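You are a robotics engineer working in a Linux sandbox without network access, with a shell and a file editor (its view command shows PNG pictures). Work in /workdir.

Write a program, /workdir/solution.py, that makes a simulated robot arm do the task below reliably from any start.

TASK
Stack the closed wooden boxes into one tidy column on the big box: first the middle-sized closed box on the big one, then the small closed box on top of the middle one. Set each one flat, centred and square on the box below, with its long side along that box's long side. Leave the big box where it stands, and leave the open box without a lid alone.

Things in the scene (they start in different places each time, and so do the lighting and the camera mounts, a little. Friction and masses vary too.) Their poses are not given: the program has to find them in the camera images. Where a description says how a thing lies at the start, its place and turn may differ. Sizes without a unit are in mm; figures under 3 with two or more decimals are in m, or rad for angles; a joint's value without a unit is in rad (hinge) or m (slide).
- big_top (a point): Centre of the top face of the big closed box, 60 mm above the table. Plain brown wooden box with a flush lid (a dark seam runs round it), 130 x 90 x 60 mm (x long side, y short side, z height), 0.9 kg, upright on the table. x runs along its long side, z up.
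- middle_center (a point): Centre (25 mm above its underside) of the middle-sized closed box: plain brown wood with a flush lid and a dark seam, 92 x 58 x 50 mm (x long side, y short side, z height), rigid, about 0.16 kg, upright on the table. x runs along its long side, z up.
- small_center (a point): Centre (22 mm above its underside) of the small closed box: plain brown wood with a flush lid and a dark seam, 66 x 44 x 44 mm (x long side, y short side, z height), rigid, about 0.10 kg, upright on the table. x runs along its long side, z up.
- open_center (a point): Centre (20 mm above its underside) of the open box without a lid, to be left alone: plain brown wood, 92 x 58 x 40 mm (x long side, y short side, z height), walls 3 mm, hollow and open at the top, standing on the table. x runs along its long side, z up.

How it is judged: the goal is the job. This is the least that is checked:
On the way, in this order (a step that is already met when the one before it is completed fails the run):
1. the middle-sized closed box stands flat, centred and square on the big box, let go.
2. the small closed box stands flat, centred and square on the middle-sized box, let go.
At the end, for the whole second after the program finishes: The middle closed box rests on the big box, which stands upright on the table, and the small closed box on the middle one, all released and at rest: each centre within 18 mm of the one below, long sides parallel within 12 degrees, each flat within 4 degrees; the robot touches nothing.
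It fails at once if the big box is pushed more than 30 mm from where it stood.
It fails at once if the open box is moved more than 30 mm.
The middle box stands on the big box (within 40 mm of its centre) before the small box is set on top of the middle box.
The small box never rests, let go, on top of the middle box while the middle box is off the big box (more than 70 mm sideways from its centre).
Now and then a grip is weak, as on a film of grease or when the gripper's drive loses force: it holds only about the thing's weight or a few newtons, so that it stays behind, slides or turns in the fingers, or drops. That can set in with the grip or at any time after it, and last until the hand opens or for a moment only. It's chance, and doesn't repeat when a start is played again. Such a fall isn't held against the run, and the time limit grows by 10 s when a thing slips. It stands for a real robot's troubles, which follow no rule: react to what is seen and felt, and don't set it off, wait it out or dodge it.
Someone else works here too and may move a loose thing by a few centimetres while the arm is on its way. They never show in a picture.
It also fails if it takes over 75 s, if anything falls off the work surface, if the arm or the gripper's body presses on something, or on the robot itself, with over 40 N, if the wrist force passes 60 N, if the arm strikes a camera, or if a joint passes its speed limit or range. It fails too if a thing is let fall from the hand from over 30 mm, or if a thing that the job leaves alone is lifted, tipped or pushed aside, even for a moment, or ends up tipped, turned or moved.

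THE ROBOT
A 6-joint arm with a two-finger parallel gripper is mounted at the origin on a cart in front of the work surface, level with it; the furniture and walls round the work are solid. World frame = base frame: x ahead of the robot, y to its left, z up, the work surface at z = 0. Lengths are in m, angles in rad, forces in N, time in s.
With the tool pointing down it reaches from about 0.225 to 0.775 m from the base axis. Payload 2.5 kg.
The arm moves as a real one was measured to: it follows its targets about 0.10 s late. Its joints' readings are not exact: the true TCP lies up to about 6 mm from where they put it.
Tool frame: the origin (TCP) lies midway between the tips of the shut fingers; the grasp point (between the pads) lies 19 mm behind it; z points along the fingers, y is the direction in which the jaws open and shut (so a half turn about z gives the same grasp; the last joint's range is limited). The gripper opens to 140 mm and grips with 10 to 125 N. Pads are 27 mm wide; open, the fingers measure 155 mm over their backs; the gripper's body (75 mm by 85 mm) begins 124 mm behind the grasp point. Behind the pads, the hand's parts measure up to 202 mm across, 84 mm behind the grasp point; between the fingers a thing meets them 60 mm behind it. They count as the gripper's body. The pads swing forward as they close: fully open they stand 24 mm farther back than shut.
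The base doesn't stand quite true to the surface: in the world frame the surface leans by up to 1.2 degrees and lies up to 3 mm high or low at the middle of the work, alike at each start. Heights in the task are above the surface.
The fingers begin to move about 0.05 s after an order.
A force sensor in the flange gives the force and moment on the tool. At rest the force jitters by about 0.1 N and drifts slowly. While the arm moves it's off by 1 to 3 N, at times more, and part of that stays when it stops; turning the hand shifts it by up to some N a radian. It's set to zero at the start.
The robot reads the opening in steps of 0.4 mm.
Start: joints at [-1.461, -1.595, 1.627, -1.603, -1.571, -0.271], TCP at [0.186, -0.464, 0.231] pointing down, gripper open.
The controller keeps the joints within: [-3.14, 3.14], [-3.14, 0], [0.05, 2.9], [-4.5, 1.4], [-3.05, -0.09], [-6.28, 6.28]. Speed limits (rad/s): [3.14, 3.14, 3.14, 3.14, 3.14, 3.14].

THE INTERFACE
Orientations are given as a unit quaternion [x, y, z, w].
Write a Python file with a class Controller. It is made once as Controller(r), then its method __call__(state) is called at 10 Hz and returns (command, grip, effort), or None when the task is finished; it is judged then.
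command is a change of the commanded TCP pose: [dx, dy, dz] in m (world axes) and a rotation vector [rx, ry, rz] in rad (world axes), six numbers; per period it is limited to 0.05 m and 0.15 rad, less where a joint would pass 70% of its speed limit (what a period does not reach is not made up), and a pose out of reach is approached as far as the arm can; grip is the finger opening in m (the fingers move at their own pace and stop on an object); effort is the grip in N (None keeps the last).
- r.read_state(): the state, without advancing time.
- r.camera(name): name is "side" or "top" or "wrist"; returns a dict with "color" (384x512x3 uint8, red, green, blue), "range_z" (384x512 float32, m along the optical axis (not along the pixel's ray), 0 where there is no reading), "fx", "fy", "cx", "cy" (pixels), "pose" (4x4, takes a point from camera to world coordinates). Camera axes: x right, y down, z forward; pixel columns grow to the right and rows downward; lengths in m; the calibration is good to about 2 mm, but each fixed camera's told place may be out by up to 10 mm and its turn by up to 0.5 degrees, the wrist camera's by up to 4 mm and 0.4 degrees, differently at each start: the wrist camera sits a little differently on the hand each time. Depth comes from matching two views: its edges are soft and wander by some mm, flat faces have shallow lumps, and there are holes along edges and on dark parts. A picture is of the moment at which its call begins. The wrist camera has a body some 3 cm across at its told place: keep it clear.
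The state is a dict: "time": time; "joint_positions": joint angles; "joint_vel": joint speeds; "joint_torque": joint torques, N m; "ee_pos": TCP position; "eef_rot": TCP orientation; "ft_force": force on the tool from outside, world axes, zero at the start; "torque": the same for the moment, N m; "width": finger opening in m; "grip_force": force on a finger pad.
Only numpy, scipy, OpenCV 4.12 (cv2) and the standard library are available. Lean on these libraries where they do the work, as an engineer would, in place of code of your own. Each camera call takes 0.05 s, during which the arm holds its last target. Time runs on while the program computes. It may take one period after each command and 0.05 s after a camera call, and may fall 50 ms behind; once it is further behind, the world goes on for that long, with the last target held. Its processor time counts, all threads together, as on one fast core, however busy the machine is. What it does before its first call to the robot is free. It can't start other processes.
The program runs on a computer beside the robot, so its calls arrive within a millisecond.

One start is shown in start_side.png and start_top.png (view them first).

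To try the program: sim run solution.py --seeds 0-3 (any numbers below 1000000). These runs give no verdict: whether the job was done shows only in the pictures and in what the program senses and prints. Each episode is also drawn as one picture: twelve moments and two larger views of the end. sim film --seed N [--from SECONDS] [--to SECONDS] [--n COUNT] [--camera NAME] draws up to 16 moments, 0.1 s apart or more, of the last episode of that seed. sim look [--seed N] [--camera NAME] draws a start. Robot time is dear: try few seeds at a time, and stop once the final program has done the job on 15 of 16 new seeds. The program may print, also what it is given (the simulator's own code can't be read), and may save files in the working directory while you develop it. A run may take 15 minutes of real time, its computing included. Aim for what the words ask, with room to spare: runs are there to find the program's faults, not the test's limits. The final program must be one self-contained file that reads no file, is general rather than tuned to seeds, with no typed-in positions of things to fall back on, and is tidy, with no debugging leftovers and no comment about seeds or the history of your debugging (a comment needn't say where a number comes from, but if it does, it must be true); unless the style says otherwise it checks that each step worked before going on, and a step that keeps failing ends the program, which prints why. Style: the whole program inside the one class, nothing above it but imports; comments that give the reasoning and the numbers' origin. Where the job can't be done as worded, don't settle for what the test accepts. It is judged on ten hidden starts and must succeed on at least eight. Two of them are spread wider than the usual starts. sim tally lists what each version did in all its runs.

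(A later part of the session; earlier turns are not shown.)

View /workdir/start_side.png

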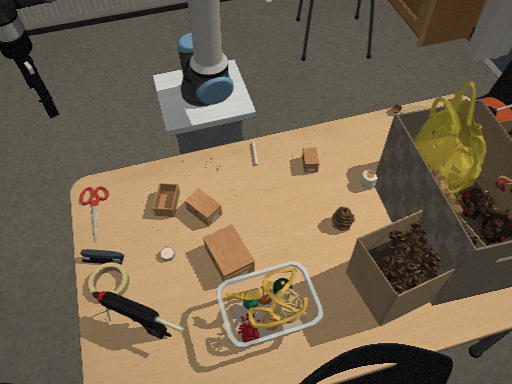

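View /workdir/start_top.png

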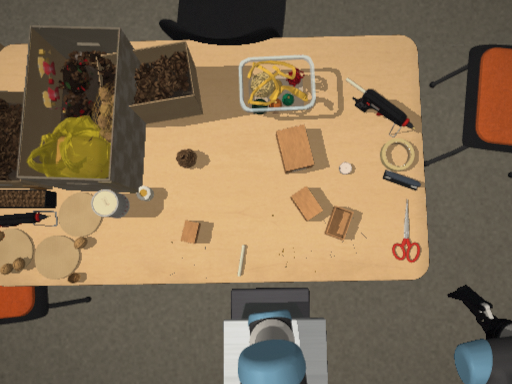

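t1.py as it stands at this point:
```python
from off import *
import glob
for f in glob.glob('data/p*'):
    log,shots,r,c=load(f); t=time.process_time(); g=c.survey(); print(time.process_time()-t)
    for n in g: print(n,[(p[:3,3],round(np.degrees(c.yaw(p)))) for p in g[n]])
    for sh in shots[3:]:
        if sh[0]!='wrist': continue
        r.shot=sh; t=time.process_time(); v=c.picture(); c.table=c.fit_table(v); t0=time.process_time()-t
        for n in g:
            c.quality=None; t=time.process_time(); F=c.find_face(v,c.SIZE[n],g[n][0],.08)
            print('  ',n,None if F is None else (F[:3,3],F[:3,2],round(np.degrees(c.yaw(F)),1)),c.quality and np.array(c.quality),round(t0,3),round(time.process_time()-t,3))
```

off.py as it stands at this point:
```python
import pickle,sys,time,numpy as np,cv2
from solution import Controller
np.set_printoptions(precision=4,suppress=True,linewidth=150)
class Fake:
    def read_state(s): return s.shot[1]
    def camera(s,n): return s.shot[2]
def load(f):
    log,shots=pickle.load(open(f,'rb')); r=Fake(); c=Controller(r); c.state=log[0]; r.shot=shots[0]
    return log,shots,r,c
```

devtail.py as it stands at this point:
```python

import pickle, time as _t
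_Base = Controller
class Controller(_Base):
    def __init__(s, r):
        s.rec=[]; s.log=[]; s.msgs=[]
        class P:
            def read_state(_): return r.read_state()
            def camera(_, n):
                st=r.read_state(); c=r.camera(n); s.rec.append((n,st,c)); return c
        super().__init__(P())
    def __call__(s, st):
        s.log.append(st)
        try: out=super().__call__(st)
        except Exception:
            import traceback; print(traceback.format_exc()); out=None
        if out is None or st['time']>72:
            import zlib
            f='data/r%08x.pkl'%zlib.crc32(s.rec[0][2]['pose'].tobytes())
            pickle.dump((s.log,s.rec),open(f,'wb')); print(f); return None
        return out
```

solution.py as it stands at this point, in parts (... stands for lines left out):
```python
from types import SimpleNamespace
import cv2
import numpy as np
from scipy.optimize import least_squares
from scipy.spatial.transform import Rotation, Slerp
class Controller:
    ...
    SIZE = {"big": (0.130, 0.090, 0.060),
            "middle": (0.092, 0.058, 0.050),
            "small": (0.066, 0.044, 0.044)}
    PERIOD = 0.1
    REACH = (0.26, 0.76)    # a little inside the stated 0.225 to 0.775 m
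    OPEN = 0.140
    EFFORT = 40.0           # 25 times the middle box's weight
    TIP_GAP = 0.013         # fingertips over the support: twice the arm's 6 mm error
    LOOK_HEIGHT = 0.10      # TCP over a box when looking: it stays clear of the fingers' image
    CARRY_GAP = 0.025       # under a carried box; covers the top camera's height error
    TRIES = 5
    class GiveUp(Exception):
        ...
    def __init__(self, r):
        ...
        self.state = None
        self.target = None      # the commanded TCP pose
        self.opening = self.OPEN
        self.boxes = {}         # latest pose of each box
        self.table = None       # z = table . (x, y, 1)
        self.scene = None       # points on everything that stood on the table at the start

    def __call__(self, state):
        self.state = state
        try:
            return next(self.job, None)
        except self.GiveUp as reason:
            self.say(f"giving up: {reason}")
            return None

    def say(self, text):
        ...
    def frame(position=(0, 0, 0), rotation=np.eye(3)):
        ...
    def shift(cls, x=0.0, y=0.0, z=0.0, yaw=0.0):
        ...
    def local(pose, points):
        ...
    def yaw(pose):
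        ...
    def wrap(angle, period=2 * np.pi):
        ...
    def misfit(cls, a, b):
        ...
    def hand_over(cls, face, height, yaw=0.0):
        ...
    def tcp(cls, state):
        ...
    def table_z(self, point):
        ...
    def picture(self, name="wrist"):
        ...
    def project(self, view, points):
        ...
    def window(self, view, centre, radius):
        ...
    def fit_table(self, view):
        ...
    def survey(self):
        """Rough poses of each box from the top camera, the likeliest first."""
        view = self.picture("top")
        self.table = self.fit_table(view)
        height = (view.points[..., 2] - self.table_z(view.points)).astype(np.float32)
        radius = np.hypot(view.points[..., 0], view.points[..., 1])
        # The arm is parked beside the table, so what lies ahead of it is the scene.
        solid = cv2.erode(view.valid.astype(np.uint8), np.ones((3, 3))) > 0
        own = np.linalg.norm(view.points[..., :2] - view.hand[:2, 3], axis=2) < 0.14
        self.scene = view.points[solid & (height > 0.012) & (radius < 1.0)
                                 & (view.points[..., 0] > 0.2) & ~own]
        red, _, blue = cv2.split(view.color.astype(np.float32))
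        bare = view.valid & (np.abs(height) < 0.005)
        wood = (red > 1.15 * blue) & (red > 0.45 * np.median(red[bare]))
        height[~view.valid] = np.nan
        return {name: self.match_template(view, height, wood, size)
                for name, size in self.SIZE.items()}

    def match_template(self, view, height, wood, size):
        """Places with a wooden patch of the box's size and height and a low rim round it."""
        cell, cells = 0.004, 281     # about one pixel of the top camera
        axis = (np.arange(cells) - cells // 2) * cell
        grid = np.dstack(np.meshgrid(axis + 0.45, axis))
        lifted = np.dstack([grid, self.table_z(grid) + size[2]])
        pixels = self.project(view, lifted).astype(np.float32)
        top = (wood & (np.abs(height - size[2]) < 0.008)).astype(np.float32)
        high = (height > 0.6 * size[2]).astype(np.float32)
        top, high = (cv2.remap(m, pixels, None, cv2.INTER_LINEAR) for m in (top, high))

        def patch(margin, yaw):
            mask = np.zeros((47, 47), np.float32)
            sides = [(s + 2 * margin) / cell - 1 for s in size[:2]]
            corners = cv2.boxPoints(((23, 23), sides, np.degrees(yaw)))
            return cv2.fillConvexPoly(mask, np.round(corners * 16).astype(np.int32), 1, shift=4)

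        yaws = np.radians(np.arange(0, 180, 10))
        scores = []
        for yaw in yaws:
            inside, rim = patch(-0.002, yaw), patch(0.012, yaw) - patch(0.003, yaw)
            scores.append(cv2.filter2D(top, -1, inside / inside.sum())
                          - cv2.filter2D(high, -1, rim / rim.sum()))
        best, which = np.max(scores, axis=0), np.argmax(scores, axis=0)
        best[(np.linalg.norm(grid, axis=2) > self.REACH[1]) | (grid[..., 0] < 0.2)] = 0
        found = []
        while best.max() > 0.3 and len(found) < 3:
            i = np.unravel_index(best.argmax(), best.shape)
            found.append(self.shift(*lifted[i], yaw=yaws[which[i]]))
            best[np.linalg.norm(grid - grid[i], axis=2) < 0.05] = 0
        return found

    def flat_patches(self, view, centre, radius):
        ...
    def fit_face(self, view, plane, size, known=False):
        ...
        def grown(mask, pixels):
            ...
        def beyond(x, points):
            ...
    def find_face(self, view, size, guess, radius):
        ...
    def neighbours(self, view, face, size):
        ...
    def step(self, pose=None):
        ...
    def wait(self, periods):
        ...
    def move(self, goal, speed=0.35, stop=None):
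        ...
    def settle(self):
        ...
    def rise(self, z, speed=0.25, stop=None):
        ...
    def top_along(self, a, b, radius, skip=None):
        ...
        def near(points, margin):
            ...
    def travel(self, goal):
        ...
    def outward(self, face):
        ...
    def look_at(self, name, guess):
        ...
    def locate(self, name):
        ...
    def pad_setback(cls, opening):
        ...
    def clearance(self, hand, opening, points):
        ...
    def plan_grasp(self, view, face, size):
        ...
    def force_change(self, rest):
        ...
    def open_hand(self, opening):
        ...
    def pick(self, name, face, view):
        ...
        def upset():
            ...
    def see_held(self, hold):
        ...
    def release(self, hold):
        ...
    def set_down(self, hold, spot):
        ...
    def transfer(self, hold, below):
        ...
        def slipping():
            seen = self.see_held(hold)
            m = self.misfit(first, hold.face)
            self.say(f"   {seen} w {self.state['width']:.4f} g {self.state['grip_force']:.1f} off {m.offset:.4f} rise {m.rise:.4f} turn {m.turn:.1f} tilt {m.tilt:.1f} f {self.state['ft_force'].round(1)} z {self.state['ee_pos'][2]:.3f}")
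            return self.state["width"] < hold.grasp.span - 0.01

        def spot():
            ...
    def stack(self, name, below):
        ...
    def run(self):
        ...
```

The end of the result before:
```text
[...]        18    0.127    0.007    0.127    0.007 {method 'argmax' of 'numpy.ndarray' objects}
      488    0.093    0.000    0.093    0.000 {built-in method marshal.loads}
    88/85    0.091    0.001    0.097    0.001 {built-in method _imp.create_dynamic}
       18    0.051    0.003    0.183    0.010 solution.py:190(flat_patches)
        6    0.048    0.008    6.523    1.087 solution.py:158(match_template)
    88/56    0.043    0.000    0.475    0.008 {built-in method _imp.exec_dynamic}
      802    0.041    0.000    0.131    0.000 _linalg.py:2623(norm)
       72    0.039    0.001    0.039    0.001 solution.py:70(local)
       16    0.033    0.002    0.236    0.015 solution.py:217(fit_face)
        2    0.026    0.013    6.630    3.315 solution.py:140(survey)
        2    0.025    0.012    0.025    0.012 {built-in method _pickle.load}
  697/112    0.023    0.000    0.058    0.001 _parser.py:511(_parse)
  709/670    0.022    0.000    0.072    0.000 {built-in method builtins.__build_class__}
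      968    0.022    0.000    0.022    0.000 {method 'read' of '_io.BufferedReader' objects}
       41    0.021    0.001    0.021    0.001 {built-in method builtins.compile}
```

```bash
cd /workdir; python3 - <<'E'
s=open('solution.py').read()
a=s.index("        def patch(margin"); b=s.index("        best, which")
s=s[:a]+'''        # Kernel sizes are odd so that they are centred. The rim lies 4 to 12 mm outside the box.
        inner = [2 * int(s / cell / 2) - 1 for s in size[:2]]
        rim_in, rim_out = [s + 4 for s in inner], [s + 8 for s in inner]
        yaws = np.radians(np.arange(0, 180, 10))
        scores = []
        for yaw in yaws:
            turn = cv2.getRotationMatrix2D((cells // 2, cells // 2), np.degrees(yaw), 1)
            t, h = (cv2.warpAffine(m, turn, (cells, cells)) for m in (top, high))
            rim = (cv2.boxFilter(h, -1, rim_out, normalize=False)
                   - cv2.boxFilter(h, -1, rim_in, normalize=False))
            score = cv2.blur(t, inner) - rim / (np.prod(rim_out) - np.prod(rim_in))
            scores.append(cv2.warpAffine(score, cv2.invertAffineTransform(turn), (cells, cells)))
'''+s[b:]
open('solution.py','w').write(s)
E
OMP_NUM_THREADS=1 python3 t1.py | grep -v '^  '; cat solution.py devtail.py > dev.py; sim run dev.py --seeds 1-2
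```

```text
0.6205883050000001
big [(array([ 0.694 , -0.136 ,  0.0645]), 40), (array([ 0.654 , -0.168 ,  0.0642]), 40)]
middle [(array([ 0.534 , -0.14  ,  0.0525]), 70)]
small [(array([0.546 , 0.008 , 0.0454]), 50), (array([ 0.542 , -0.12  ,  0.0464]), 0), (array([ 0.526 , -0.168 ,  0.0466]), 170)]
0.4330721499999999
big [(array([0.678 , 0.104 , 0.0567]), 140), (array([0.638 , 0.136 , 0.0562]), 140)]
middle [(array([0.426, 0.344, 0.043]), 150)]
small [(array([0.45  , 0.128 , 0.0383]), 50), (array([0.406 , 0.356 , 0.0367]), 60), (array([0.45  , 0.332 , 0.0373]), 60)]
seed 1: stopped at 32.76 s: the program stopped with an error, or used up its computing time (32.76 s, 0.16 s of it while the program computed)
  peaks (forces smoothed over 0.04 s; joint_speed as a share of its limit): {'wrist_N': 10.71, 'joint_speed': 0.67}
  printed:
    Traceback (most recent call last):
      File "/workdir/dev.py", line 619, in __call__
        pickle.dump((s.log,s.rec),open(f,'wb')); print(f); return None
        ~~~~~~~~~~~^^^^^^^^^^^^^^^^^^^^^^^^^^^^
    OSError: [Errno 27] File too large
     12.2 s  pick middle moved namespace(offset=np.float64(0.00038616997797302955), rise=np.float64(0.00014825289300963995), turn=np.float64(0.05341235594655074), tilt=np.float64(0.025890067531701182)) room 0.059 0.058 open 0.094 [ 0.          0.         -0.04111918]
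     14.0 s     True w 0.0567 g 40.2 off 0.0000 rise -0.0000 turn 0.6 tilt 0.0 f [ 2.   3.9 -1.7] z 0.001
     14.1 s     True w 0.0567 g 40.2 off 0.0002 rise -0.0000 turn 0.1 tilt 0.0 f [ 2.4  3.2 -2.7] z 0.006
     14.3 s     True w 0.0567 g 40.2 off 0.0001 rise -0.0000 turn 0.3 tilt 0.0 f [ 1.8  2.9 -2.5] z 0.018
     14.4 s     True w 0.0567 g 40.2 off 0.0003 rise -0.0000 turn 0.2 tilt 0.1 f [ 2.1  4.2 -3.2] z 0.033
     14.6 s     True w 0.0567 g 40.2 off 0.0001 rise -0.0000 turn 0.0 tilt 0.1 f [ 2.   4.3 -3.7] z 0.051
     14.7 s     True w 0.0567 g 40.2 off 0.0003 rise -0.0000 turn 0.3 tilt 0.1 f [ 2.3  3.9 -2.9] z 0.068
     14.9 s     True w 0.0567 g 40.2 off 0.0002 rise 0.0000 turn 0.0 tilt 0.1 f [ 2.2  3.6 -2. ] z 0.082
     15.0 s     True w 0.0567 g 40.2 off 0.0003 rise -0.0000 turn 0.3 tilt 0.1 f [ 2.3  2.8 -1.7] z 0.091
     15.2 s     True w 0.0567 g 40.2 off 0.0002 rise -0.0000 turn 0.1 tilt 0.1 f [ 1.7  3.9 -1.5] z 0.095
     15.3 s     True w 0.0567 g 40.2 off 0.0003 rise -0.0000 turn 0.1 tilt 0.1 f [ 0.8  5.  -2.2] z 0.095
     15.5 s     True w 0.0567 g 40.2 off 0.0003 rise -0.0000 turn 0.3 tilt 0.1 f [ 0.5  4.7 -1.3] z 0.095
     15.6 s     True w 0.0567 g 40.2 off 0.0002 rise -0.0000 turn 0.2 tilt 0.1 f [ 0.3  5.1 -2. ] z 0.095
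     15.8 s     True w 0.0567 g 40.2 off 0.0002 rise -0.0000 turn 0.1 tilt 0.0 f [ 0.4  6.2 -2.6] z 0.095
     15.9 s     True w 0.0567 g 40.2 off 0.0002 rise -0.0000 turn 0.0 tilt 0.1 f [ 0.3  5.4 -1.6] z 0.095
     16.1 s     True w 0.0567 g 40.2 off 0.0005 rise -0.0000 turn 0.2 tilt 0.0 f [-0.3  3.9 -2.7] z 0.095
     16.2 s     True w 0.0567 g 40.2 off 0.0003 rise -0.0000 turn 0.1 tilt 0.1 f [-0.6  5.5 -2. ] z 0.095
     16.4 s     True w 0.0567 g 40.2 off 0.0003 rise -0.0000 turn 0.3 tilt 0.0 f [-0.4  5.6 -1.4] z 0.095
     16.5 s     True w 0.0567 g 40.2 off 0.0004 rise -0.0000 turn 0.0 tilt 0.0 f [-0.9  4.1 -2.2] z 0.095
     16.7 s     True w 0.0567 g 40.2 off 0.0002 rise -0.0000 turn 0.2 tilt 0.1 f [-0.1  4.  -1.3] z 0.095
     16.8 s     True w 0.0567 g 40.2 off 0.0003 rise -0.0000 turn 0.1 tilt 0.0 f [ 0.2  4.8 -1.7] z 0.095
     17.0 s     True w 0.0567 g 40.2 off 0.0005 rise -0.0000 turn 0.1 tilt 0.0 f [ 1.2  3.7 -0.3] z 0.095
     17.1 s     True w 0.0567 g 40.2 off 0.0002 rise -0.0001 turn 0.2 tilt 0.0 f [ 1.1  3.6 -1.4] z 0.095
     17.3 s     True w 0.0567 g 40.2 off 0.0003 rise -0.0001 turn 0.3 tilt 0.0 f [ 1.3  2.4 -1.6] z 0.095
     17.5 s     True w 0.0567 g 40.2 off 0.0002 rise -0.0001 turn 0.1 tilt 0.1 f [ 1.8  3.  -1.8] z 0.095
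     17.5 s  base namespace(offset=np.float64(0.004292335126950214), rise=np.float64(-0.000920512924254803), turn=np.float64(0.28529023223885797), tilt=np.float64(8.537736462515939e-07)) (np.float64(0.0), np.float64(0.0), np.float64(0.0), 213, np.float64(0.00016335231406097023), np.float64(0.36525349616385483))
     18.7 s  contact at 0.0001
     20.6 s  the middle box stands on the big box namespace(offset=np.float64(0.0006594939031950122), rise=np.float64(0.05002175142524983), turn=np.float64(0.33993731590111), tilt=np.float64(0.4619576439220126)) True
     23.6 s  pick small moved namespace(offset=np.float64(0.0005768544378422818), rise=np.float64(0.0001947462579224568), turn=np.float64(0.1790139682746881), tilt=np.float64(0.2259828603823254)) room 0.057 0.057 open 0.080 [ 0.          0.         -0.03337061]
     25.2 s     True w 0.0427 g 39.6 off 0.0001 rise -0.0000 turn 0.2 tilt 0.1 f [-0.7  9.9 -0.8] z 0.005
     25.4 s     True w 0.0427 g 39.6 off 0.0001 rise -0.0001 turn 0.1 tilt 0.1 f [-0.7 10.2 -2.7] z 0.010
     25.5 s     True w 0.0427 g 39.6 off 0.0002 rise -0.0000 turn 0.1 tilt 0.1 f [-0.5 10.1 -3.4] z 0.019
     25.7 s     True w 0.0427 g 39.6 off 0.0002 rise -0.0000 turn 0.2 tilt 0.1 f [-0.7  9.8 -2.9] z 0.033
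     25.8 s     True w 0.0427 g 39.6 off 0.0002 rise -0.0000 turn 0.4 tilt 0.1 f [-1.3 10.3 -3.2] z 0.050
     26.0 s     True w 0.0427 g 39.6 off 0.0001 rise -0.0000 turn 0.7 tilt 0.1 f [-0.5  9.6 -2.2] z 0.068
     26.1 s     True w 0.0427 g 39.7 off 0.0003 rise -0.0000 turn 0.1 tilt 0.1 f [-0.3 10.  -3. ] z 0.086
     26.3 s     True w 0.0427 g 39.7 off 0.0002 rise -0.0000 turn 0.3 tilt 0.1 f [-0.2  9.6 -2.9] z 0.104
     26.4 s     True w 0.0427 g 39.7 off 0.0003 rise -0.0000 turn 0.1 tilt 0.0 f [-1.4  9.2 -2.8] z 0.119
     26.6 s     True w 0.0427 g 39.6 off 0.0000 rise -0.0000 turn 0.7 tilt 0.1 f [-1.3  9.8 -2.6] z 0.132
     26.7 s     True w 0.0427 g 39.6 off 0.0005 rise -0.0000 turn 0.1 tilt 0.2 f [-1.2  9.8 -1.2] z 0.139
     26.9 s     True w 0.0427 g 39.6 off 0.0004 rise -0.0000 turn 0.3 tilt 0.0 f [-1.   9.9 -1.1] z 0.142
     27.0 s     True w 0.0427 g 39.7 off 0.0004 rise -0.0001 turn 0.3 tilt 0.0 f [-1.3 10.2 -1.1] z 0.142
     27.2 s     True w 0.0427 g 39.7 off 0.0006 rise -0.0000 turn 0.1 tilt 0.2 f [-1.1  9.9 -0.7] z 0.142
     27.3 s     True w 0.0427 g 39.7 off 0.0002 rise -0.0000 turn 0.5 tilt 0.1 f [-1.5  9.4 -0.6] z 0.142
     27.5 s     True w 0.0427 g 39.7 off 0.0002 rise -0.0001 turn 0.2 tilt 0.2 f [-1.9  9.6 -1.9] z 0.142
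     27.6 s     True w 0.0427 g 39.7 off 0.0004 rise -0.0000 turn 0.2 tilt 0.1 f [-0.5  9.9 -0.3] z 0.142
     27.8 s     True w 0.0427 g 39.7 off 0.0003 rise -0.0001 turn 0.1 tilt 0.1 f [-1.   8.3 -1.1] z 0.142
     27.9 s     True w 0.0427 g 39.7 off 0.0005 rise -0.0001 turn 0.3 tilt 0.1 f [-0.8  8.  -1.1] z 0.142
     28.1 s     True w 0.0427 g 39.7 off 0.0005 rise -0.0001 turn 0.1 tilt 0.0 f [-0.5  8.1 -1.2] z 0.142
     28.2 s     True w 0.0427 g 39.7 off 0.0005 rise -0.0001 turn 0.2 tilt 0.0 f [ 0.1  7.8 -0.9] z 0.142
     28.4 s     True w 0.0427 g 39.7 off 0.0003 rise -0.0001 turn 0.0 tilt 0.1 f [ 1.5  5.9 -1.3] z 0.142
     28.5 s     True w 0.0427 g 39.7 off 0.0006 rise -0.0001 turn 0.2 tilt 0.1 f [2.1 6.1 0.3] z 0.142
     28.7 s     True w 0.0427 g 39.7 off 0.0004 rise -0.0001 turn 0.8 tilt 0.0 f [ 1.1  5.  -0.7] z 0.142
     28.8 s     True w 0.0427 g 39.7 off 0.0002 rise -0.0001 turn 0.4 tilt 0.1 f [ 1.8  5.2 -0.8] z 0.142
     29.0 s     True w 0.0427 g 39.7 off 0.0003 rise -0.0001 turn 0.0 tilt 0.1 f [ 1.2  3.5 -0.6] z 0.142
     29.1 s     True w 0.0427 g 39.7 off 0.0004 rise -0.0001 turn 0.6 tilt 0.0 f [ 1.7  3.7 -1.7] z 0.142
     29.3 s     True w 0.0427 g 39.7 off 0.0004 rise -0.0001 turn 0.2 tilt 0.0 f [ 1.   3.5 -1.3] z 0.142
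     29.4 s     True w 0.0427 g 39.7 off 0.0006 rise -0.0001 turn 0.1 tilt 0.0 f [ 1.7  3.6 -1. ] z 0.142
     29.6 s     True w 0.0427 g 39.7 off 0.0004 rise -0.0001 turn 0.1 tilt 0.1 f [ 2.3  3.  -0.8] z 0.142
     29.8 s     True w 0.0427 g 39.7 off 0.0002 rise -0.0001 turn 0.2 tilt 0.1 f [ 1.4  2.6 -0.8] z 0.142
     29.8 s  base namespace(offset=np.float64(0.0007695692496100572), rise=np.float64(0.00012307518668977502), turn=np.float64(0.22410696342030526), tilt=np.float64(1.2074182697257333e-06)) (np.float64(0.0), np.float64(0.0), np.float64(0.0), 94, np.float64(0.00030499886959267294), np.float64(0.16660972879528976))
     30.9 s  contact at -0.0002
     32.7 s  the small box stands on the middle box namespace(offset=np.float64(0.0010203446350338348), rise=np.float64(0.043836144000505145), turn=np.float64(1.532617227564195), tilt=np.float64(0.36575952259660416)) True
seed 2: stopped at 22.53 s: the program stopped with an error, or used up its computing time (22.53 s, 0.23 s of it while the program computed)
  peaks (forces smoothed over 0.04 s; joint_speed as a share of its limit): {'wrist_N': 7.82, 'joint_speed': 0.33}; upsets: ['middle_box was moved 19 mm at 3.6 s']
  printed:
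    Traceback (most recent call last):
      File "/workdir/dev.py", line 619, in __call__
        pickle.dump((s.log,s.rec),open(f,'wb')); print(f); return None
        ~~~~~~~~~~~^^^^^^^^^^^^^^^^^^^^^^^^^^^^
    OSError: [Errno 27] File too large
      5.1 s  pick middle moved namespace(offset=np.float64(0.0005438933429972069), rise=np.float64(0.00019549817714031165), turn=np.float64(0.24581448377501025), tilt=np.float64(0.07702961526324062)) room 0.021 0.021 open 0.094 [-0.015       0.         -0.04111918]
      6.9 s     True w 0.0571 g 40.1 off 0.0002 rise -0.0000 turn 0.4 tilt 0.0 f [-2.3  2.7 -2.1] z 0.007
      7.0 s     True w 0.0571 g 40.1 off 0.0002 rise -0.0000 turn 0.2 tilt 0.0 f [-2.9  3.1 -3.4] z 0.013
      7.2 s     True w 0.0571 g 40.1 off 0.0002 rise -0.0000 turn 0.2 tilt 0.1 f [-2.8  2.6 -3.6] z 0.025
      7.3 s     True w 0.0571 g 40.2 off 0.0001 rise -0.0000 turn 0.1 tilt 0.0 f [-3.1  3.2 -4.6] z 0.042
      7.5 s     True w 0.0571 g 40.2 off 0.0002 rise -0.0000 turn 0.2 tilt 0.0 f [-2.7  2.5 -4.1] z 0.060
      7.6 s     True w 0.0571 g 40.2 off 0.0001 rise -0.0000 turn 0.0 tilt 0.0 f [-2.6  2.5 -3.8] z 0.078
      7.8 s     True w 0.0571 g 40.2 off 0.0002 rise -0.0000 turn 0.2 tilt 0.0 f [-3.6  2.8 -3.6] z 0.093
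      7.9 s     True w 0.0571 g 40.2 off 0.0002 rise -0.0000 turn 0.4 tilt 0.0 f [-3.   2.3 -2.3] z 0.103
      8.1 s     True w 0.0571 g 40.2 off 0.0001 rise -0.0000 turn 0.5 tilt 0.0 f [-3.7  3.  -1.5] z 0.106
      8.2 s     True w 0.0571 g 40.2 off 0.0004 rise -0.0000 turn 0.5 tilt 0.0 f [-4.7  2.5 -1.6] z 0.106
      8.4 s     True w 0.0571 g 40.2 off 0.0001 rise -0.0000 turn 0.2 tilt 0.0 f [-4.3  2.5 -1.8] z 0.106
      8.5 s     True w 0.0571 g 40.2 off 0.0003 rise -0.0000 turn 0.3 tilt 0.0 f [-3.4  3.  -1.7] z 0.106
      8.7 s     True w 0.0571 g 40.2 off 0.0004 rise -0.0000 turn 0.1 tilt 0.0 f [-3.9  2.8 -2. ] z 0.106
      8.8 s     True w 0.0571 g 40.2 off 0.0003 rise -0.0000 turn 0.0 tilt 0.0 f [-4.4  1.9 -1.6] z 0.106
      9.0 s     True w 0.0571 g 40.2 off 0.0002 rise -0.0001 turn 0.4 tilt 0.0 f [-3.4  2.3 -1.6] z 0.106
      9.1 s     True w 0.0571 g 40.2 off 0.0001 rise -0.0001 turn 0.1 tilt 0.1 f [-2.2  2.  -2.6] z 0.106
      9.4 s     True w 0.0571 g 40.2 off 0.0002 rise -0.0001 turn 0.4 tilt 0.1 f [-2.2  2.6 -1.8] z 0.106
      9.4 s  base namespace(offset=np.float64(0.0009172876789038876), rise=np.float64(-3.517806216891267e-05), turn=np.float64(0.4848883850982762), tilt=np.float64(0.0)) (np.float64(0.0), np.float64(0.0), np.float64(0.0), 139, np.float64(6.477528575038471e-05), np.float64(0.15122298995588074))
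     10.7 s  contact at -0.0003
     12.6 s  the middle box stands on the big box namespace(offset=np.float64(0.0011678930395743752), rise=np.float64(0.049634233396874686), turn=np.float64(0.3575278963027467), tilt=np.float64(0.08240384363163969)) True
     14.7 s  pick small moved namespace(offset=np.float64(0.00031719035909053017), rise=np.float64(2.1679327304374718e-05), turn=np.float64(0.5148107411879191), tilt=np.float64(0.46761950436092126)) room 0.110 1.000 open 0.080 [ 0.          0.         -0.03337061]
     16.3 s     True w 0.0427 g 39.5 off 0.0001 rise 0.0000 turn 0.3 tilt 0.1 f [-2.3  3.1 -1. ] z 0.007
     16.5 s     True w 0.0427 g 39.5 off 0.0002 rise 0.0000 turn 0.0 tilt 0.1 f [-2.2  2.3 -2.1] z 0.011
     16.6 s     True w 0.0427 g 39.5 off 0.0004 rise -0.0000 turn 0.2 tilt 0.0 f [-2.8  3.1 -2.7] z 0.021
     16.8 s     True w 0.0427 g 39.5 off 0.0002 rise -0.0000 turn 0.4 tilt 0.1 f [-3.   2.3 -3.3] z 0.034
     16.9 s     True w 0.0427 g 39.5 off 0.0003 rise -0.0000 turn 0.4 tilt 0.0 f [-2.6  2.2 -2.5] z 0.051
     17.1 s     True w 0.0427 g 39.5 off 0.0003 rise 0.0000 turn 0.7 tilt 0.0 f [-2.2  4.2 -2.9] z 0.069
     17.2 s     True w 0.0427 g 39.5 off 0.0001 rise 0.0000 turn 0.2 tilt 0.1 f [-1.9  3.6 -3.2] z 0.088
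     17.4 s     True w 0.0427 g 39.5 off 0.0003 rise 0.0000 turn 0.3 tilt 0.1 f [-2.6  3.7 -2.6] z 0.106
     17.5 s     True w 0.0427 g 39.5 off 0.0003 rise -0.0000 turn 0.0 tilt 0.2 f [-2.   3.4 -2.2] z 0.121
     17.7 s     True w 0.0427 g 39.5 off 0.0004 rise 0.0000 turn 0.6 tilt 0.0 f [-2.5  2.6 -2.5] z 0.134
     17.8 s     True w 0.0427 g 39.5 off 0.0004 rise -0.0000 turn 0.1 tilt 0.1 f [-2.1  3.1 -1.5] z 0.141
     18.0 s     True w 0.0427 g 39.5 off 0.0001 rise 0.0000 turn 0.2 tilt 0.0 f [-2.9  3.8 -0.9] z 0.144
     18.1 s     True w 0.0427 g 39.5 off 0.0004 rise 0.0000 turn 0.3 tilt 0.1 f [-3.3  4.7 -1. ] z 0.144
     18.3 s     True w 0.0427 g 39.5 off 0.0004 rise 0.0000 turn 0.2 tilt 0.1 f [-3.4  4.8 -0.8] z 0.144
     18.4 s     True w 0.0427 g 39.5 off 0.0003 rise 0.0000 turn 0.3 tilt 0.1 f [-3.4  5.3 -0.2] z 0.144
     18.6 s     True w 0.0427 g 39.5 off 0.0007 rise -0.0000 turn 1.1 tilt 0.2 f [-3.8  5.5 -1.3] z 0.144
     18.7 s     True w 0.0427 g 39.5 off 0.0003 rise -0.0000 turn 0.1 tilt 0.0 f [-2.8  5.5 -1.2] z 0.144
     18.9 s     True w 0.0427 g 39.5 off 0.0004 rise -0.0001 turn 0.2 tilt 0.1 f [-3.   4.4 -2.1] z 0.144
     19.0 s     True w 0.0427 g 39.6 off 0.0004 rise -0.0000 turn 0.6 tilt 0.0 f [-3.5  4.5 -1.8] z 0.144
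     19.2 s     True w 0.0427 g 39.6 off 0.0004 rise -0.0001 turn 0.4 tilt 0.0 f [-2.5  3.6 -1.1] z 0.144
     19.3 s     True w 0.0427 g 39.6 off 0.0010 rise -0.0001 turn 1.7 tilt 0.0 f [-2.   3.  -1.2] z 0.144
     19.6 s     True w 0.0427 g 39.6 off 0.0001 rise -0.0001 turn 0.2 tilt 0.1 f [-2.1  3.4 -1.2] z 0.144
     19.6 s  base namespace(offset=np.float64(0.0007121464447362404), rise=np.float64(-6.0865078175473264e-05), turn=np.float64(0.2647949271558451), tilt=np.float64(8.537736462515939e-07)) (np.float64(0.0), np.float64(0.0), np.float64(0.0), 92, np.float64(0.00032296090321519075), np.float64(0.18206543198140124))
     20.7 s  contact at -0.0002
     22.5 s  the small box stands on the middle box namespace(offset=np.float64(0.0017332575468005731), rise=np.float64(0.04354658396545964), turn=np.float64(0.39387358746712336), tilt=np.float64(0.34855584014861946)) True
seed 1 drawn, picture: /workdir/pics/film_4_1.png
seed 2 drawn, picture: /workdir/pics/film_4_2.png
2 run
```

View /workdir/pics/film_4_1.png

```bash
cd /workdir; ls -la data; sim film --seed 1 --from 0 --to 12 --n 16 --camera top
```

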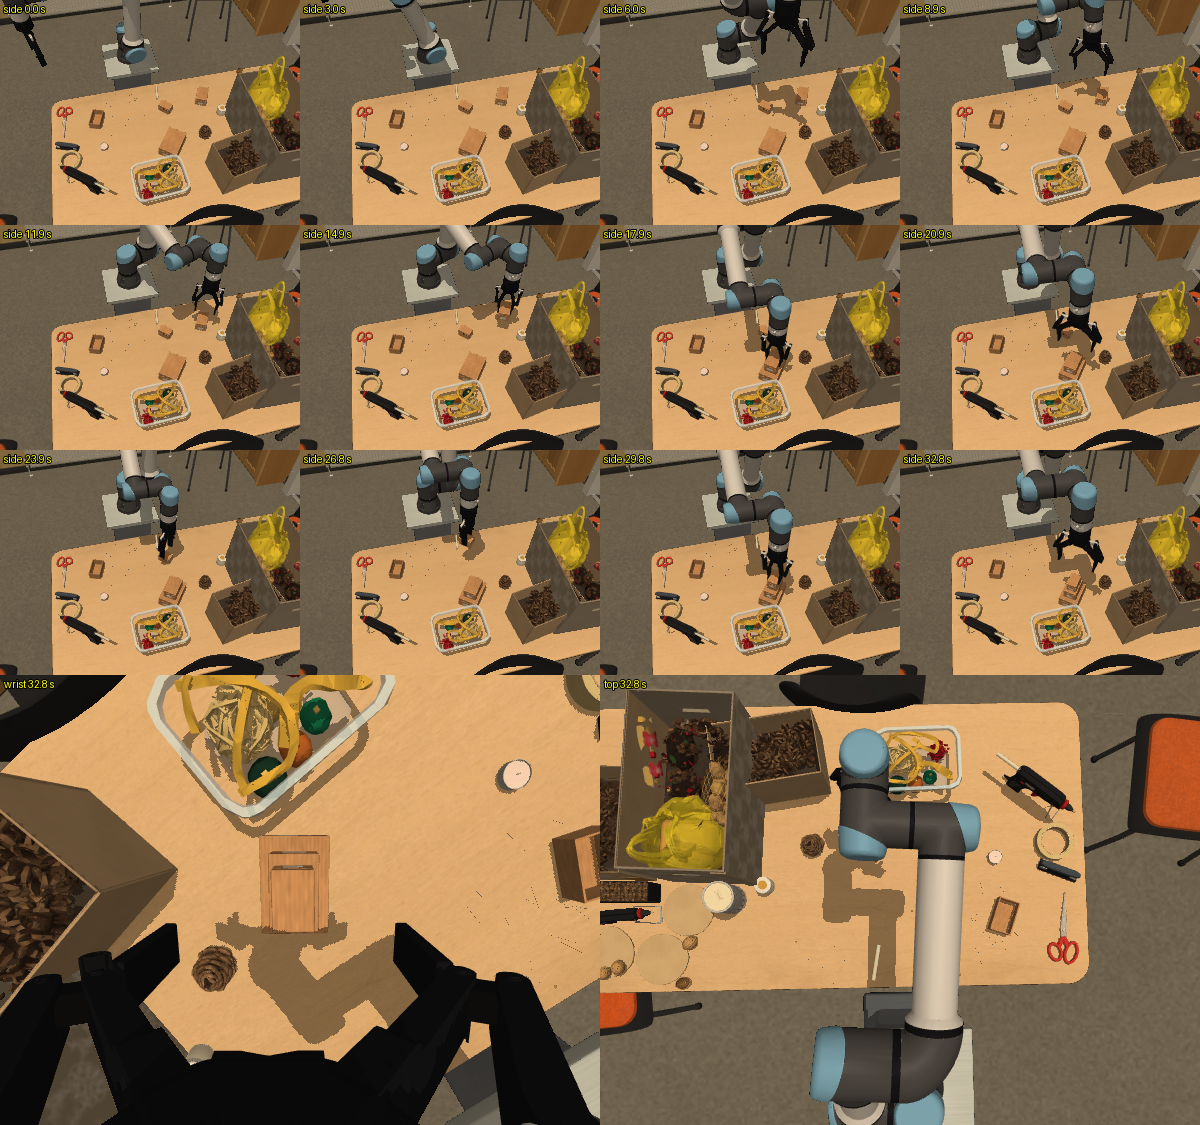

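```text
total 155352
drwxr-xr-x 2 agent agent     4096 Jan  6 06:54 .
drwxr-xr-x 4 agent agent     4096 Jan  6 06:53 ..
-rw-r--r-- 1 agent agent 12424803 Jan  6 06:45 p217942998.pkl
-rw-r--r-- 1 agent agent 12424803 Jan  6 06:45 p217945961.pkl
-rw-r--r-- 1 agent agent 67108864 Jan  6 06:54 ra446e6cd.pkl
-rw-r--r-- 1 agent agent 67108864 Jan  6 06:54 rfccba077.pkl
picture: /workdir/pics/part_0_1.png
```

```bash
cd /workdir; rm data/r*; python3 - <<'E'
s=open('solution.py').read()
s=s.replace("own = np.linalg.norm(view.points[..., :2] - view.hand[:2, 3], axis=2) < 0.14","own = np.linalg.norm(view.points[..., :2] - view.hand[:2, 3], axis=2) < 0.25")
s=s.replace("& (view.points[..., 0] > 0.2) & ~own]","& (view.points[..., 0] > 0.2) & ~(own & (height > 0.08))]")
s=s.replace("""            self.say(f"   {seen}""","""            if not seen or abs(m.rise) > .0005 or m.tilt > 1 or self.state['grip_force'] < 35: self.say(f"   {seen}""")
open('solution.py','w').write(s)
s=open('devtail.py').read()
s=s.replace("s.rec.append((n,st,c))","s.rec.append((n,st,dict(c)))")
s=s.replace("            pickle.dump(","""            for _,_,c in s.rec:
                c['color']=cv2.imencode('.jpg',c['color'],[1,97])[1]; c['range_z']=cv2.imencode('.png',(np.clip(c['range_z'],0,6)*1e4).astype('u2'))[1]
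            pickle.dump(""")
s=s.replace("    def __call__","""    def say(s,t):
        import re
        t=re.sub(r'np.float64\\(([^)]*)\\)',lambda m:'%.4f'%float(m[1]),t).replace('namespace','')
        super().say(t)
    def __call__""")
open('devtail.py','w').write(s)
s=open('off.py').read()
s=s.replace("r=Fake();","\n    for _,_,k in shots:\n        if k['color'].ndim<3: k['color']=cv2.imdecode(k['color'],1); k['range_z']=cv2.imdecode(k['range_z'],-1).astype('f4')/1e4\n    r=Fake();")
open('off.py','w').write(s)
E
cat solution.py devtail.py > dev.py; sim run dev.py --seeds 3-9
```

```text
seed 3: ran (31.41 s, 0.86 s of it while the program computed)
  peaks (forces smoothed over 0.04 s; joint_speed as a share of its limit): {'wrist_N': 10.35, 'joint_speed': 0.39}; upsets: ['middle_box was moved 25 mm at 2.1 s']
  printed:
      7.8 s  pick middle moved (offset=0.0007, rise=-0.0002, turn=1.0805, tilt=0.3008) room 0.040 0.038 open 0.094 [ 0.          0.         -0.04111918]
     15.2 s  base (offset=0.0002, rise=0.0000, turn=0.2262, tilt=0.0000) (0.0000, 0.0000, 0.0000, 147, 0.0002, 0.2537)
     16.5 s  contact at -0.0001
     18.4 s  the middle box stands on the big box (offset=0.0000, rise=0.0498, turn=0.6565, tilt=0.0825) True
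     21.1 s  pick small moved (offset=0.0004, rise=0.0000, turn=0.9967, tilt=0.5265) room 1.000 1.000 open 0.080 [ 0.          0.         -0.03337061]
     26.8 s  base (offset=0.0010, rise=0.0001, turn=0.1554, tilt=0.0000) (0.0000, 0.0000, 0.0000, 95, 0.0001, 0.1635)
     27.9 s  contact at -0.0002
     29.7 s  the small box stands on the middle box (offset=0.0012, rise=0.0437, turn=0.5463, tilt=0.1749) True
    data/rbea3f211.pkl
seed 4: ran (27.44 s, 0.59 s of it while the program computed)
  peaks (forces smoothed over 0.04 s; joint_speed as a share of its limit): {'wrist_N': 9.63, 'joint_speed': 0.41}
  printed:
      5.5 s  pick middle moved (offset=0.0006, rise=0.0001, turn=0.6979, tilt=0.1368) room 0.064 0.065 open 0.094 [ 0.          0.         -0.04111918]
      9.8 s  base (offset=0.0007, rise=0.0001, turn=0.2887, tilt=0.0000) (0.0000, 0.0000, 0.0000, 179, 0.0001, 0.3131)
     10.9 s  contact at -0.0002
     12.8 s  the middle box stands on the big box (offset=0.0007, rise=0.0497, turn=0.5636, tilt=0.0868) True
     16.1 s  pick small moved (offset=0.0004, rise=0.0002, turn=0.8994, tilt=0.5015) room 0.077 0.077 open 0.080 [ 0.          0.         -0.03337061]
     22.9 s  base (offset=0.0005, rise=0.0000, turn=0.2908, tilt=0.0000) (0.0000, 0.0000, 0.0000, 91, 0.0001, 0.1695)
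     24.0 s  contact at -0.0002
     25.8 s  the small box stands on the middle box (offset=0.0010, rise=0.0438, turn=1.6851, tilt=0.3259) True
    data/radf5d16c.pkl
seed 5: ran (28.96 s, 0.51 s of it while the program computed)
  peaks (forces smoothed over 0.04 s; joint_speed as a share of its limit): {'wrist_N': 12.99, 'joint_speed': 0.41}
  printed:
      5.9 s  pick middle moved (offset=0.0004, rise=-0.0000, turn=0.0323, tilt=0.1621) room 0.051 0.050 open 0.094 [ 0.          0.         -0.04111918]
     11.0 s  base (offset=0.0006, rise=0.0001, turn=0.3595, tilt=0.0000) (0.0000, 0.0000, 0.0000, 156, 0.0000, 0.1969)
     12.2 s  contact at -0.0002
     14.1 s  the middle box stands on the big box (offset=0.0006, rise=0.0497, turn=0.8086, tilt=0.1223) True
     17.7 s  pick small moved (offset=0.0005, rise=-0.0001, turn=1.8599, tilt=0.4498) room 0.114 0.113 open 0.080 [ 0.          0.         -0.03337061]
     21.3 s     True w 0.0438 g 6.1 off 0.0006 rise -0.0120 turn 1.0 tilt 4.6 f [ 1.  -5.3  0.2] z 0.139
     21.4 s     False w 0.0072 g 0.0 off 0.0006 rise -0.0120 turn 1.0 tilt 4.6 f [ 0.6 -5.3  0.5] z 0.139
     21.4 s  lost the small box
     27.5 s  giving up: cannot find the small box
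    data/r52f1ef89.pkl
seed 6: ran (26.04 s, 0.69 s of it while the program computed)
  peaks (forces smoothed over 0.04 s; joint_speed as a share of its limit): {'wrist_N': 11.72, 'joint_speed': 0.29}
  printed:
      5.8 s  pick middle moved (offset=0.0004, rise=0.0000, turn=0.3016, tilt=0.2754) room 0.106 0.106 open 0.094 [ 0.          0.         -0.04111918]
     11.8 s  base (offset=0.0011, rise=0.0000, turn=0.0516, tilt=0.0000) (0.0000, 0.0000, 0.0000, 147, 0.0001, 0.1964)
     13.1 s  contact at -0.0002
     15.0 s  the middle box stands on the big box (offset=0.0004, rise=0.0498, turn=0.3867, tilt=0.1019) True
     17.0 s  pick small moved (offset=0.0004, rise=-0.0001, turn=1.0742, tilt=0.3834) room 0.056 0.057 open 0.080 [ 0.          0.         -0.03337061]
     21.5 s  base (offset=0.0006, rise=-0.0001, turn=0.1772, tilt=0.0000) (0.0000, 0.0000, 0.0000, 91, -0.0001, 0.1535)
     22.6 s  contact at -0.0001
     24.4 s  the small box stands on the middle box (offset=0.0010, rise=0.0438, turn=0.1442, tilt=0.3362) True
    data/rfcc2cd0f.pkl
seed 7: ran (26.0 s, 0.4 s of it while the program computed)
  peaks (forces smoothed over 0.04 s; joint_speed as a share of its limit): {'wrist_N': 12.32, 'joint_speed': 0.47}
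  printed:
      5.7 s  pick middle moved (offset=0.0007, rise=0.0003, turn=0.5818, tilt=0.1623) room 0.030 0.029 open 0.094 [ 0.          0.         -0.04111918]
     10.4 s  base (offset=0.0007, rise=0.0001, turn=0.1443, tilt=0.0000) (0.0000, 0.0000, 0.0000, 156, -0.0000, 0.1979)
     11.8 s  contact at 0.0000
     13.7 s  the middle box stands on the big box (offset=0.0008, rise=0.0499, turn=0.5492, tilt=0.2102) True
     16.2 s  pick small moved (offset=0.0003, rise=0.0003, turn=0.5426, tilt=0.2674) room 0.089 0.088 open 0.080 [ 0.          0.         -0.03337061]
     18.4 s     True w 0.0431 g 31.4 off 0.0001 rise 0.0000 turn 0.6 tilt 0.1 f [-3.2  1.5 -3.2] z 0.060
     18.6 s     True w 0.0431 g 31.4 off 0.0003 rise 0.0000 turn 0.2 tilt 0.2 f [-2.9  1.4 -4. ] z 0.079
     18.7 s     True w 0.0431 g 31.4 off 0.0004 rise 0.0000 turn 0.6 tilt 0.1 f [-3.3  1.3 -3.8] z 0.099
     18.9 s     True w 0.0431 g 31.4 off 0.0001 rise 0.0000 turn 1.1 tilt 0.1 f [-3.7  1.5 -2.3] z 0.116
     19.0 s     True w 0.0431 g 31.4 off 0.0001 rise -0.0000 turn 0.3 tilt 0.1 f [-2.7  1.3 -2.7] z 0.130
     19.2 s     True w 0.0431 g 31.3 off 0.0004 rise 0.0000 turn 0.5 tilt 0.1 f [-2.7  1.4 -2.5] z 0.138
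     19.3 s     True w 0.0431 g 31.3 off 0.0004 rise 0.0000 turn 1.0 tilt 0.1 f [-3.1  1.3 -1.2] z 0.141
     19.5 s     True w 0.0431 g 31.3 off 0.0003 rise 0.0000 turn 1.7 tilt 0.1 f [-4.4 -0.1 -2.1] z 0.142
     19.6 s     True w 0.0431 g 31.3 off 0.0005 rise 0.0000 turn 0.8 tilt 0.1 f [-4.6 -0.8 -1.3] z 0.142
     19.8 s     True w 0.0431 g 31.4 off 0.0001 rise 0.0000 turn 0.6 tilt 0.1 f [-4.3 -1.2 -1.6] z 0.141
     19.9 s     True w 0.0431 g 31.4 off 0.0003 rise 0.0000 turn 1.5 tilt 0.2 f [-4.5 -0.3 -1.2] z 0.141
     20.1 s     True w 0.0431 g 31.4 off 0.0006 rise 0.0000 turn 0.1 tilt 0.1 f [-4.2 -0.  -0.5] z 0.141
     20.2 s     True w 0.0431 g 31.3 off 0.0005 rise 0.0000 turn 0.5 tilt 0.1 f [-3.7  0.2 -0.6] z 0.142
     20.4 s     True w 0.0431 g 31.3 off 0.0004 rise -0.0000 turn 0.3 tilt 0.1 f [-3.   0.  -1.9] z 0.142
     20.5 s     True w 0.0431 g 31.3 off 0.0005 rise 0.0000 turn 0.6 tilt 0.1 f [-4.2 -1.  -1.5] z 0.142
     20.7 s     True w 0.0431 g 31.4 off 0.0003 rise -0.0000 turn 0.3 tilt 0.2 f [-2.8 -1.2 -1.5] z 0.142
     20.8 s     True w 0.0431 g 31.4 off 0.0004 rise -0.0000 turn 1.3 tilt 0.1 f [-1.5 -0.  -0.2] z 0.142
     21.0 s     True w 0.0431 g 31.4 off 0.0003 rise -0.0000 turn 0.5 tilt 0.1 f [-1.9 -0.2 -1.5] z 0.142
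     21.1 s     True w 0.0431 g 31.4 off 0.0004 rise 0.0000 turn 0.6 tilt 0.1 f [-1.1  0.1 -1.3] z 0.141
     21.3 s     True w 0.0431 g 31.4 off 0.0003 rise -0.0000 turn 1.0 tilt 0.3 f [-1.4  1.  -1.6] z 0.141
     21.5 s     True w 0.0431 g 31.4 off 0.0007 rise -0.0000 turn 1.0 tilt 0.1 f [-1.   0.8 -1.2] z 0.141
     21.5 s  base (offset=0.0010, rise=0.0002, turn=0.1188, tilt=0.0000) (0.0000, 0.0000, 0.0000, 95, 0.0000, 0.1647)
     22.6 s  contact at -0.0002
     24.4 s  the small box stands on the middle box (offset=0.0013, rise=0.0439, turn=0.3308, tilt=0.5658) True
    data/rc768793f.pkl
seed 8: ran (31.48 s, 0.48 s of it while the program computed)
  peaks (forces smoothed over 0.04 s; joint_speed as a share of its limit): {'wrist_N': 11.08, 'joint_speed': 0.33}; upsets: ['middle_box was moved 16 mm at 5.0 s']
  printed:
      6.6 s  pick middle moved (offset=0.0000, rise=0.0001, turn=0.5179, tilt=0.1319) room 0.066 0.064 open 0.094 [ 0.          0.         -0.04111918]
      8.3 s     True w 0.0578 g 8.8 off 0.0000 rise -0.0007 turn 0.0 tilt 0.1 f [ 4.2 -1.  -0.8] z 0.008
      8.5 s     True w 0.0578 g 7.6 off 0.0004 rise -0.0064 turn 0.0 tilt 0.1 f [ 4.6 -0.9 -2.4] z 0.014
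      8.6 s     True w 0.0578 g 5.7 off 0.0003 rise -0.0184 turn 0.2 tilt 0.1 f [ 4.4 -0.9 -1.2] z 0.026
      8.8 s     True w 0.0575 g 8.4 off 0.0006 rise -0.0346 turn 0.8 tilt 0.1 f [ 4.2 -0.7 -2.6] z 0.042
      8.9 s     False w 0.0083 g 0.0 off 0.0006 rise -0.0346 turn 0.8 tilt 0.1 f [ 5.3 -0.1 -1.9] z 0.060
      8.9 s  lost the middle box
     10.8 s  pick middle moved (offset=0.0001, rise=0.0002, turn=0.2510, tilt=0.3189) room 0.065 0.065 open 0.094 [ 0.          0.         -0.04111918]
     16.6 s  base (offset=0.0004, rise=0.0000, turn=0.1389, tilt=0.0000) (0.0000, 0.0000, 0.0000, 163, -0.0000, 0.2321)
     17.9 s  contact at -0.0000
     19.8 s  the middle box stands on the big box (offset=0.0007, rise=0.0498, turn=0.3641, tilt=0.1409) True
     22.0 s  pick small moved (offset=0.0004, rise=0.0002, turn=1.2434, tilt=0.1351) room 0.094 0.092 open 0.080 [ 0.          0.         -0.03337061]
     27.0 s  base (offset=0.0005, rise=0.0002, turn=0.1106, tilt=0.0000) (0.0000, 0.0000, 0.0000, 95, 0.0003, 0.1582)
     28.1 s  contact at -0.0001
     29.9 s  the small box stands on the middle box (offset=0.0009, rise=0.0441, turn=0.3909, tilt=0.1486) True
    data/r25b9d960.pkl
seed 9: ran (27.52 s, 0.42 s of it while the program computed)
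  peaks (forces smoothed over 0.04 s; joint_speed as a share of its limit): {'wrist_N': 12.03, 'joint_speed': 0.23}; upsets: ['middle_box was moved 22 mm at 4.5 s']
  printed:
      6.1 s  pick middle moved (offset=0.0010, rise=0.0002, turn=0.6035, tilt=0.2142) room 0.045 0.046 open 0.094 [ 0.          0.         -0.04111918]
     12.0 s  base (offset=0.0002, rise=0.0001, turn=0.0223, tilt=0.0000) (0.0000, 0.0000, 0.0000, 147, -0.0001, 0.1940)
     13.3 s  contact at 0.0001
     15.2 s  the middle box stands on the big box (offset=0.0001, rise=0.0498, turn=0.1618, tilt=0.1965) True
     17.7 s  pick small moved (offset=0.0001, rise=0.0002, turn=0.9001, tilt=0.2005) room 0.042 0.041 open 0.080 [ 0.          0.         -0.03337061]
     23.0 s  base (offset=0.0007, rise=0.0001, turn=0.0879, tilt=0.0000) (0.0000, 0.0000, 0.0000, 97, -0.0000, 0.1657)
     24.1 s  contact at 0.0000
     25.9 s  the small box stands on the middle box (offset=0.0011, rise=0.0440, turn=0.1786, tilt=0.2342) True
    data/r5885adc6.pkl
seed 3 drawn, picture: /workdir/pics/film_11_3.png
seed 4 drawn, picture: /workdir/pics/film_11_4.png
seed 5 drawn, picture: /workdir/pics/film_11_5.png
seed 6 drawn, picture: /workdir/pics/film_11_6.png
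seed 7 drawn, picture: /workdir/pics/film_11_7.png
seed 8 drawn, picture: /workdir/pics/film_11_8.png
seed 9 drawn, picture: /workdir/pics/film_11_9.png
7 run
```

View /workdir/pics/film_11_5.png

```bash
cd /workdir; cat > t2.py <<'E'
from off import *
for f,a,b in (('r52f1ef89',20.5,21.6),('r25b9d960',7.7,9),('rc768793f',17.4,18.7)):
    log,shots,r,c=load('data/%s.pkl'%f)
    for s in log:
        if a<s['time']<b: print(round(s['time'],2),s['ee_pos'],round(s['width'],4),round(s['grip_force'],1))
    print()
log,shots,r,c=load('data/r52f1ef89.pkl')
ims=[s[2]['color'][...,::-1] for s in shots if s[1]['time']>21]
print(len(ims)); ims=(ims+ims)[:6]
cv2.imwrite('m.png',np.vstack([np.hstack(ims[:3]),np.hstack(ims[3:])]))
E
python3 t2.py
```

View /workdir/m.png

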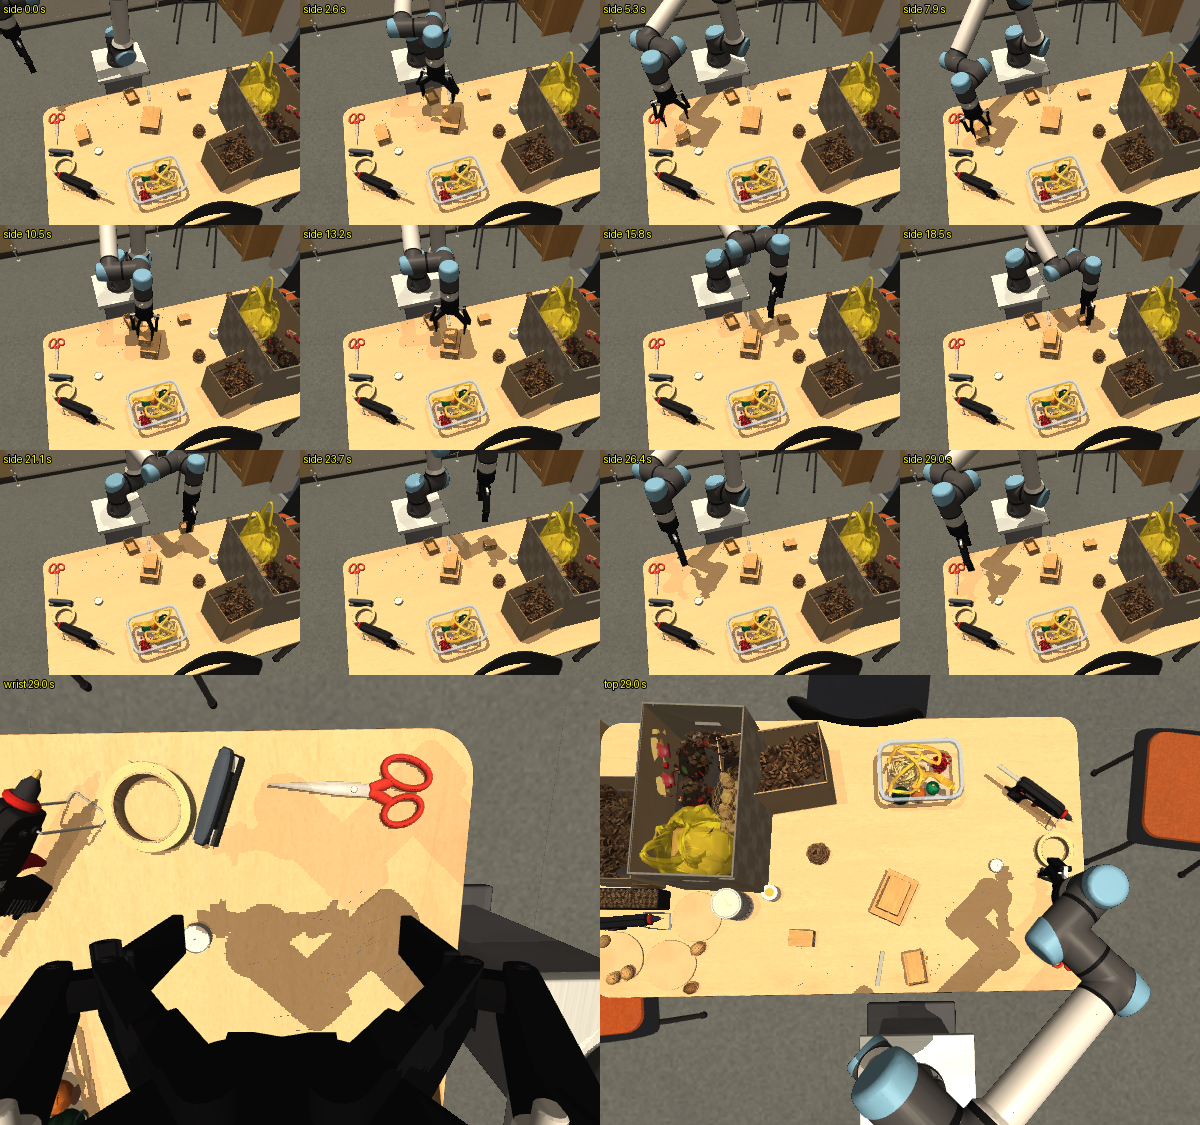

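```text
20.52 [0.4083 0.2891 0.1164] 0.0427 39.5
20.67 [0.4083 0.2891 0.1287] 0.0427 39.5
20.82 [0.4084 0.2891 0.1364] 0.0427 39.5
20.97 [0.4085 0.2888 0.1391] 0.0427 39.5
21.12 [0.4092 0.2873 0.1391] 0.0427 39.6
21.27 [0.4111 0.2837 0.1392] 0.0438 6.1
21.42 [0.4139 0.2784 0.1392] 0.0072 0.0
21.57 [0.4163 0.2734 0.1405] 0.0098 0.0

7.77 [ 0.4028 -0.255   0.0071] 0.0941 0.0
7.87 [ 0.4029 -0.2551  0.007 ] 0.0839 0.0
7.97 [ 0.4029 -0.2551  0.007 ] 0.0593 0.5
8.07 [ 0.403  -0.2554  0.0072] 0.0571 40.3
8.17 [ 0.403  -0.2553  0.0072] 0.0571 40.3
8.32 [ 0.4028 -0.255   0.008 ] 0.0578 8.8
8.47 [ 0.4027 -0.2549  0.0136] 0.0578 7.6
8.62 [ 0.4027 -0.2549  0.0256] 0.0578 5.7
8.77 [ 0.4027 -0.255   0.0417] 0.0575 8.4
8.92 [ 0.4028 -0.255   0.0596] 0.0083 0.0

17.49 [ 0.4966 -0.2144  0.009 ] 0.045 0.0
17.59 [ 0.4968 -0.2146  0.0093] 0.0427 39.9
17.69 [ 0.4968 -0.2146  0.0093] 0.0427 39.9
17.84 [ 0.4965 -0.2144  0.0099] 0.0427 39.5
17.99 [ 0.4963 -0.2142  0.0149] 0.0427 39.5
18.14 [ 0.4963 -0.2142  0.0259] 0.0427 39.6
18.29 [ 0.4964 -0.2143  0.0414] 0.0427 35.8
18.44 [ 0.4964 -0.2143  0.0597] 0.0431 31.4
18.59 [ 0.4964 -0.2143  0.0793] 0.0431 31.4

7
```

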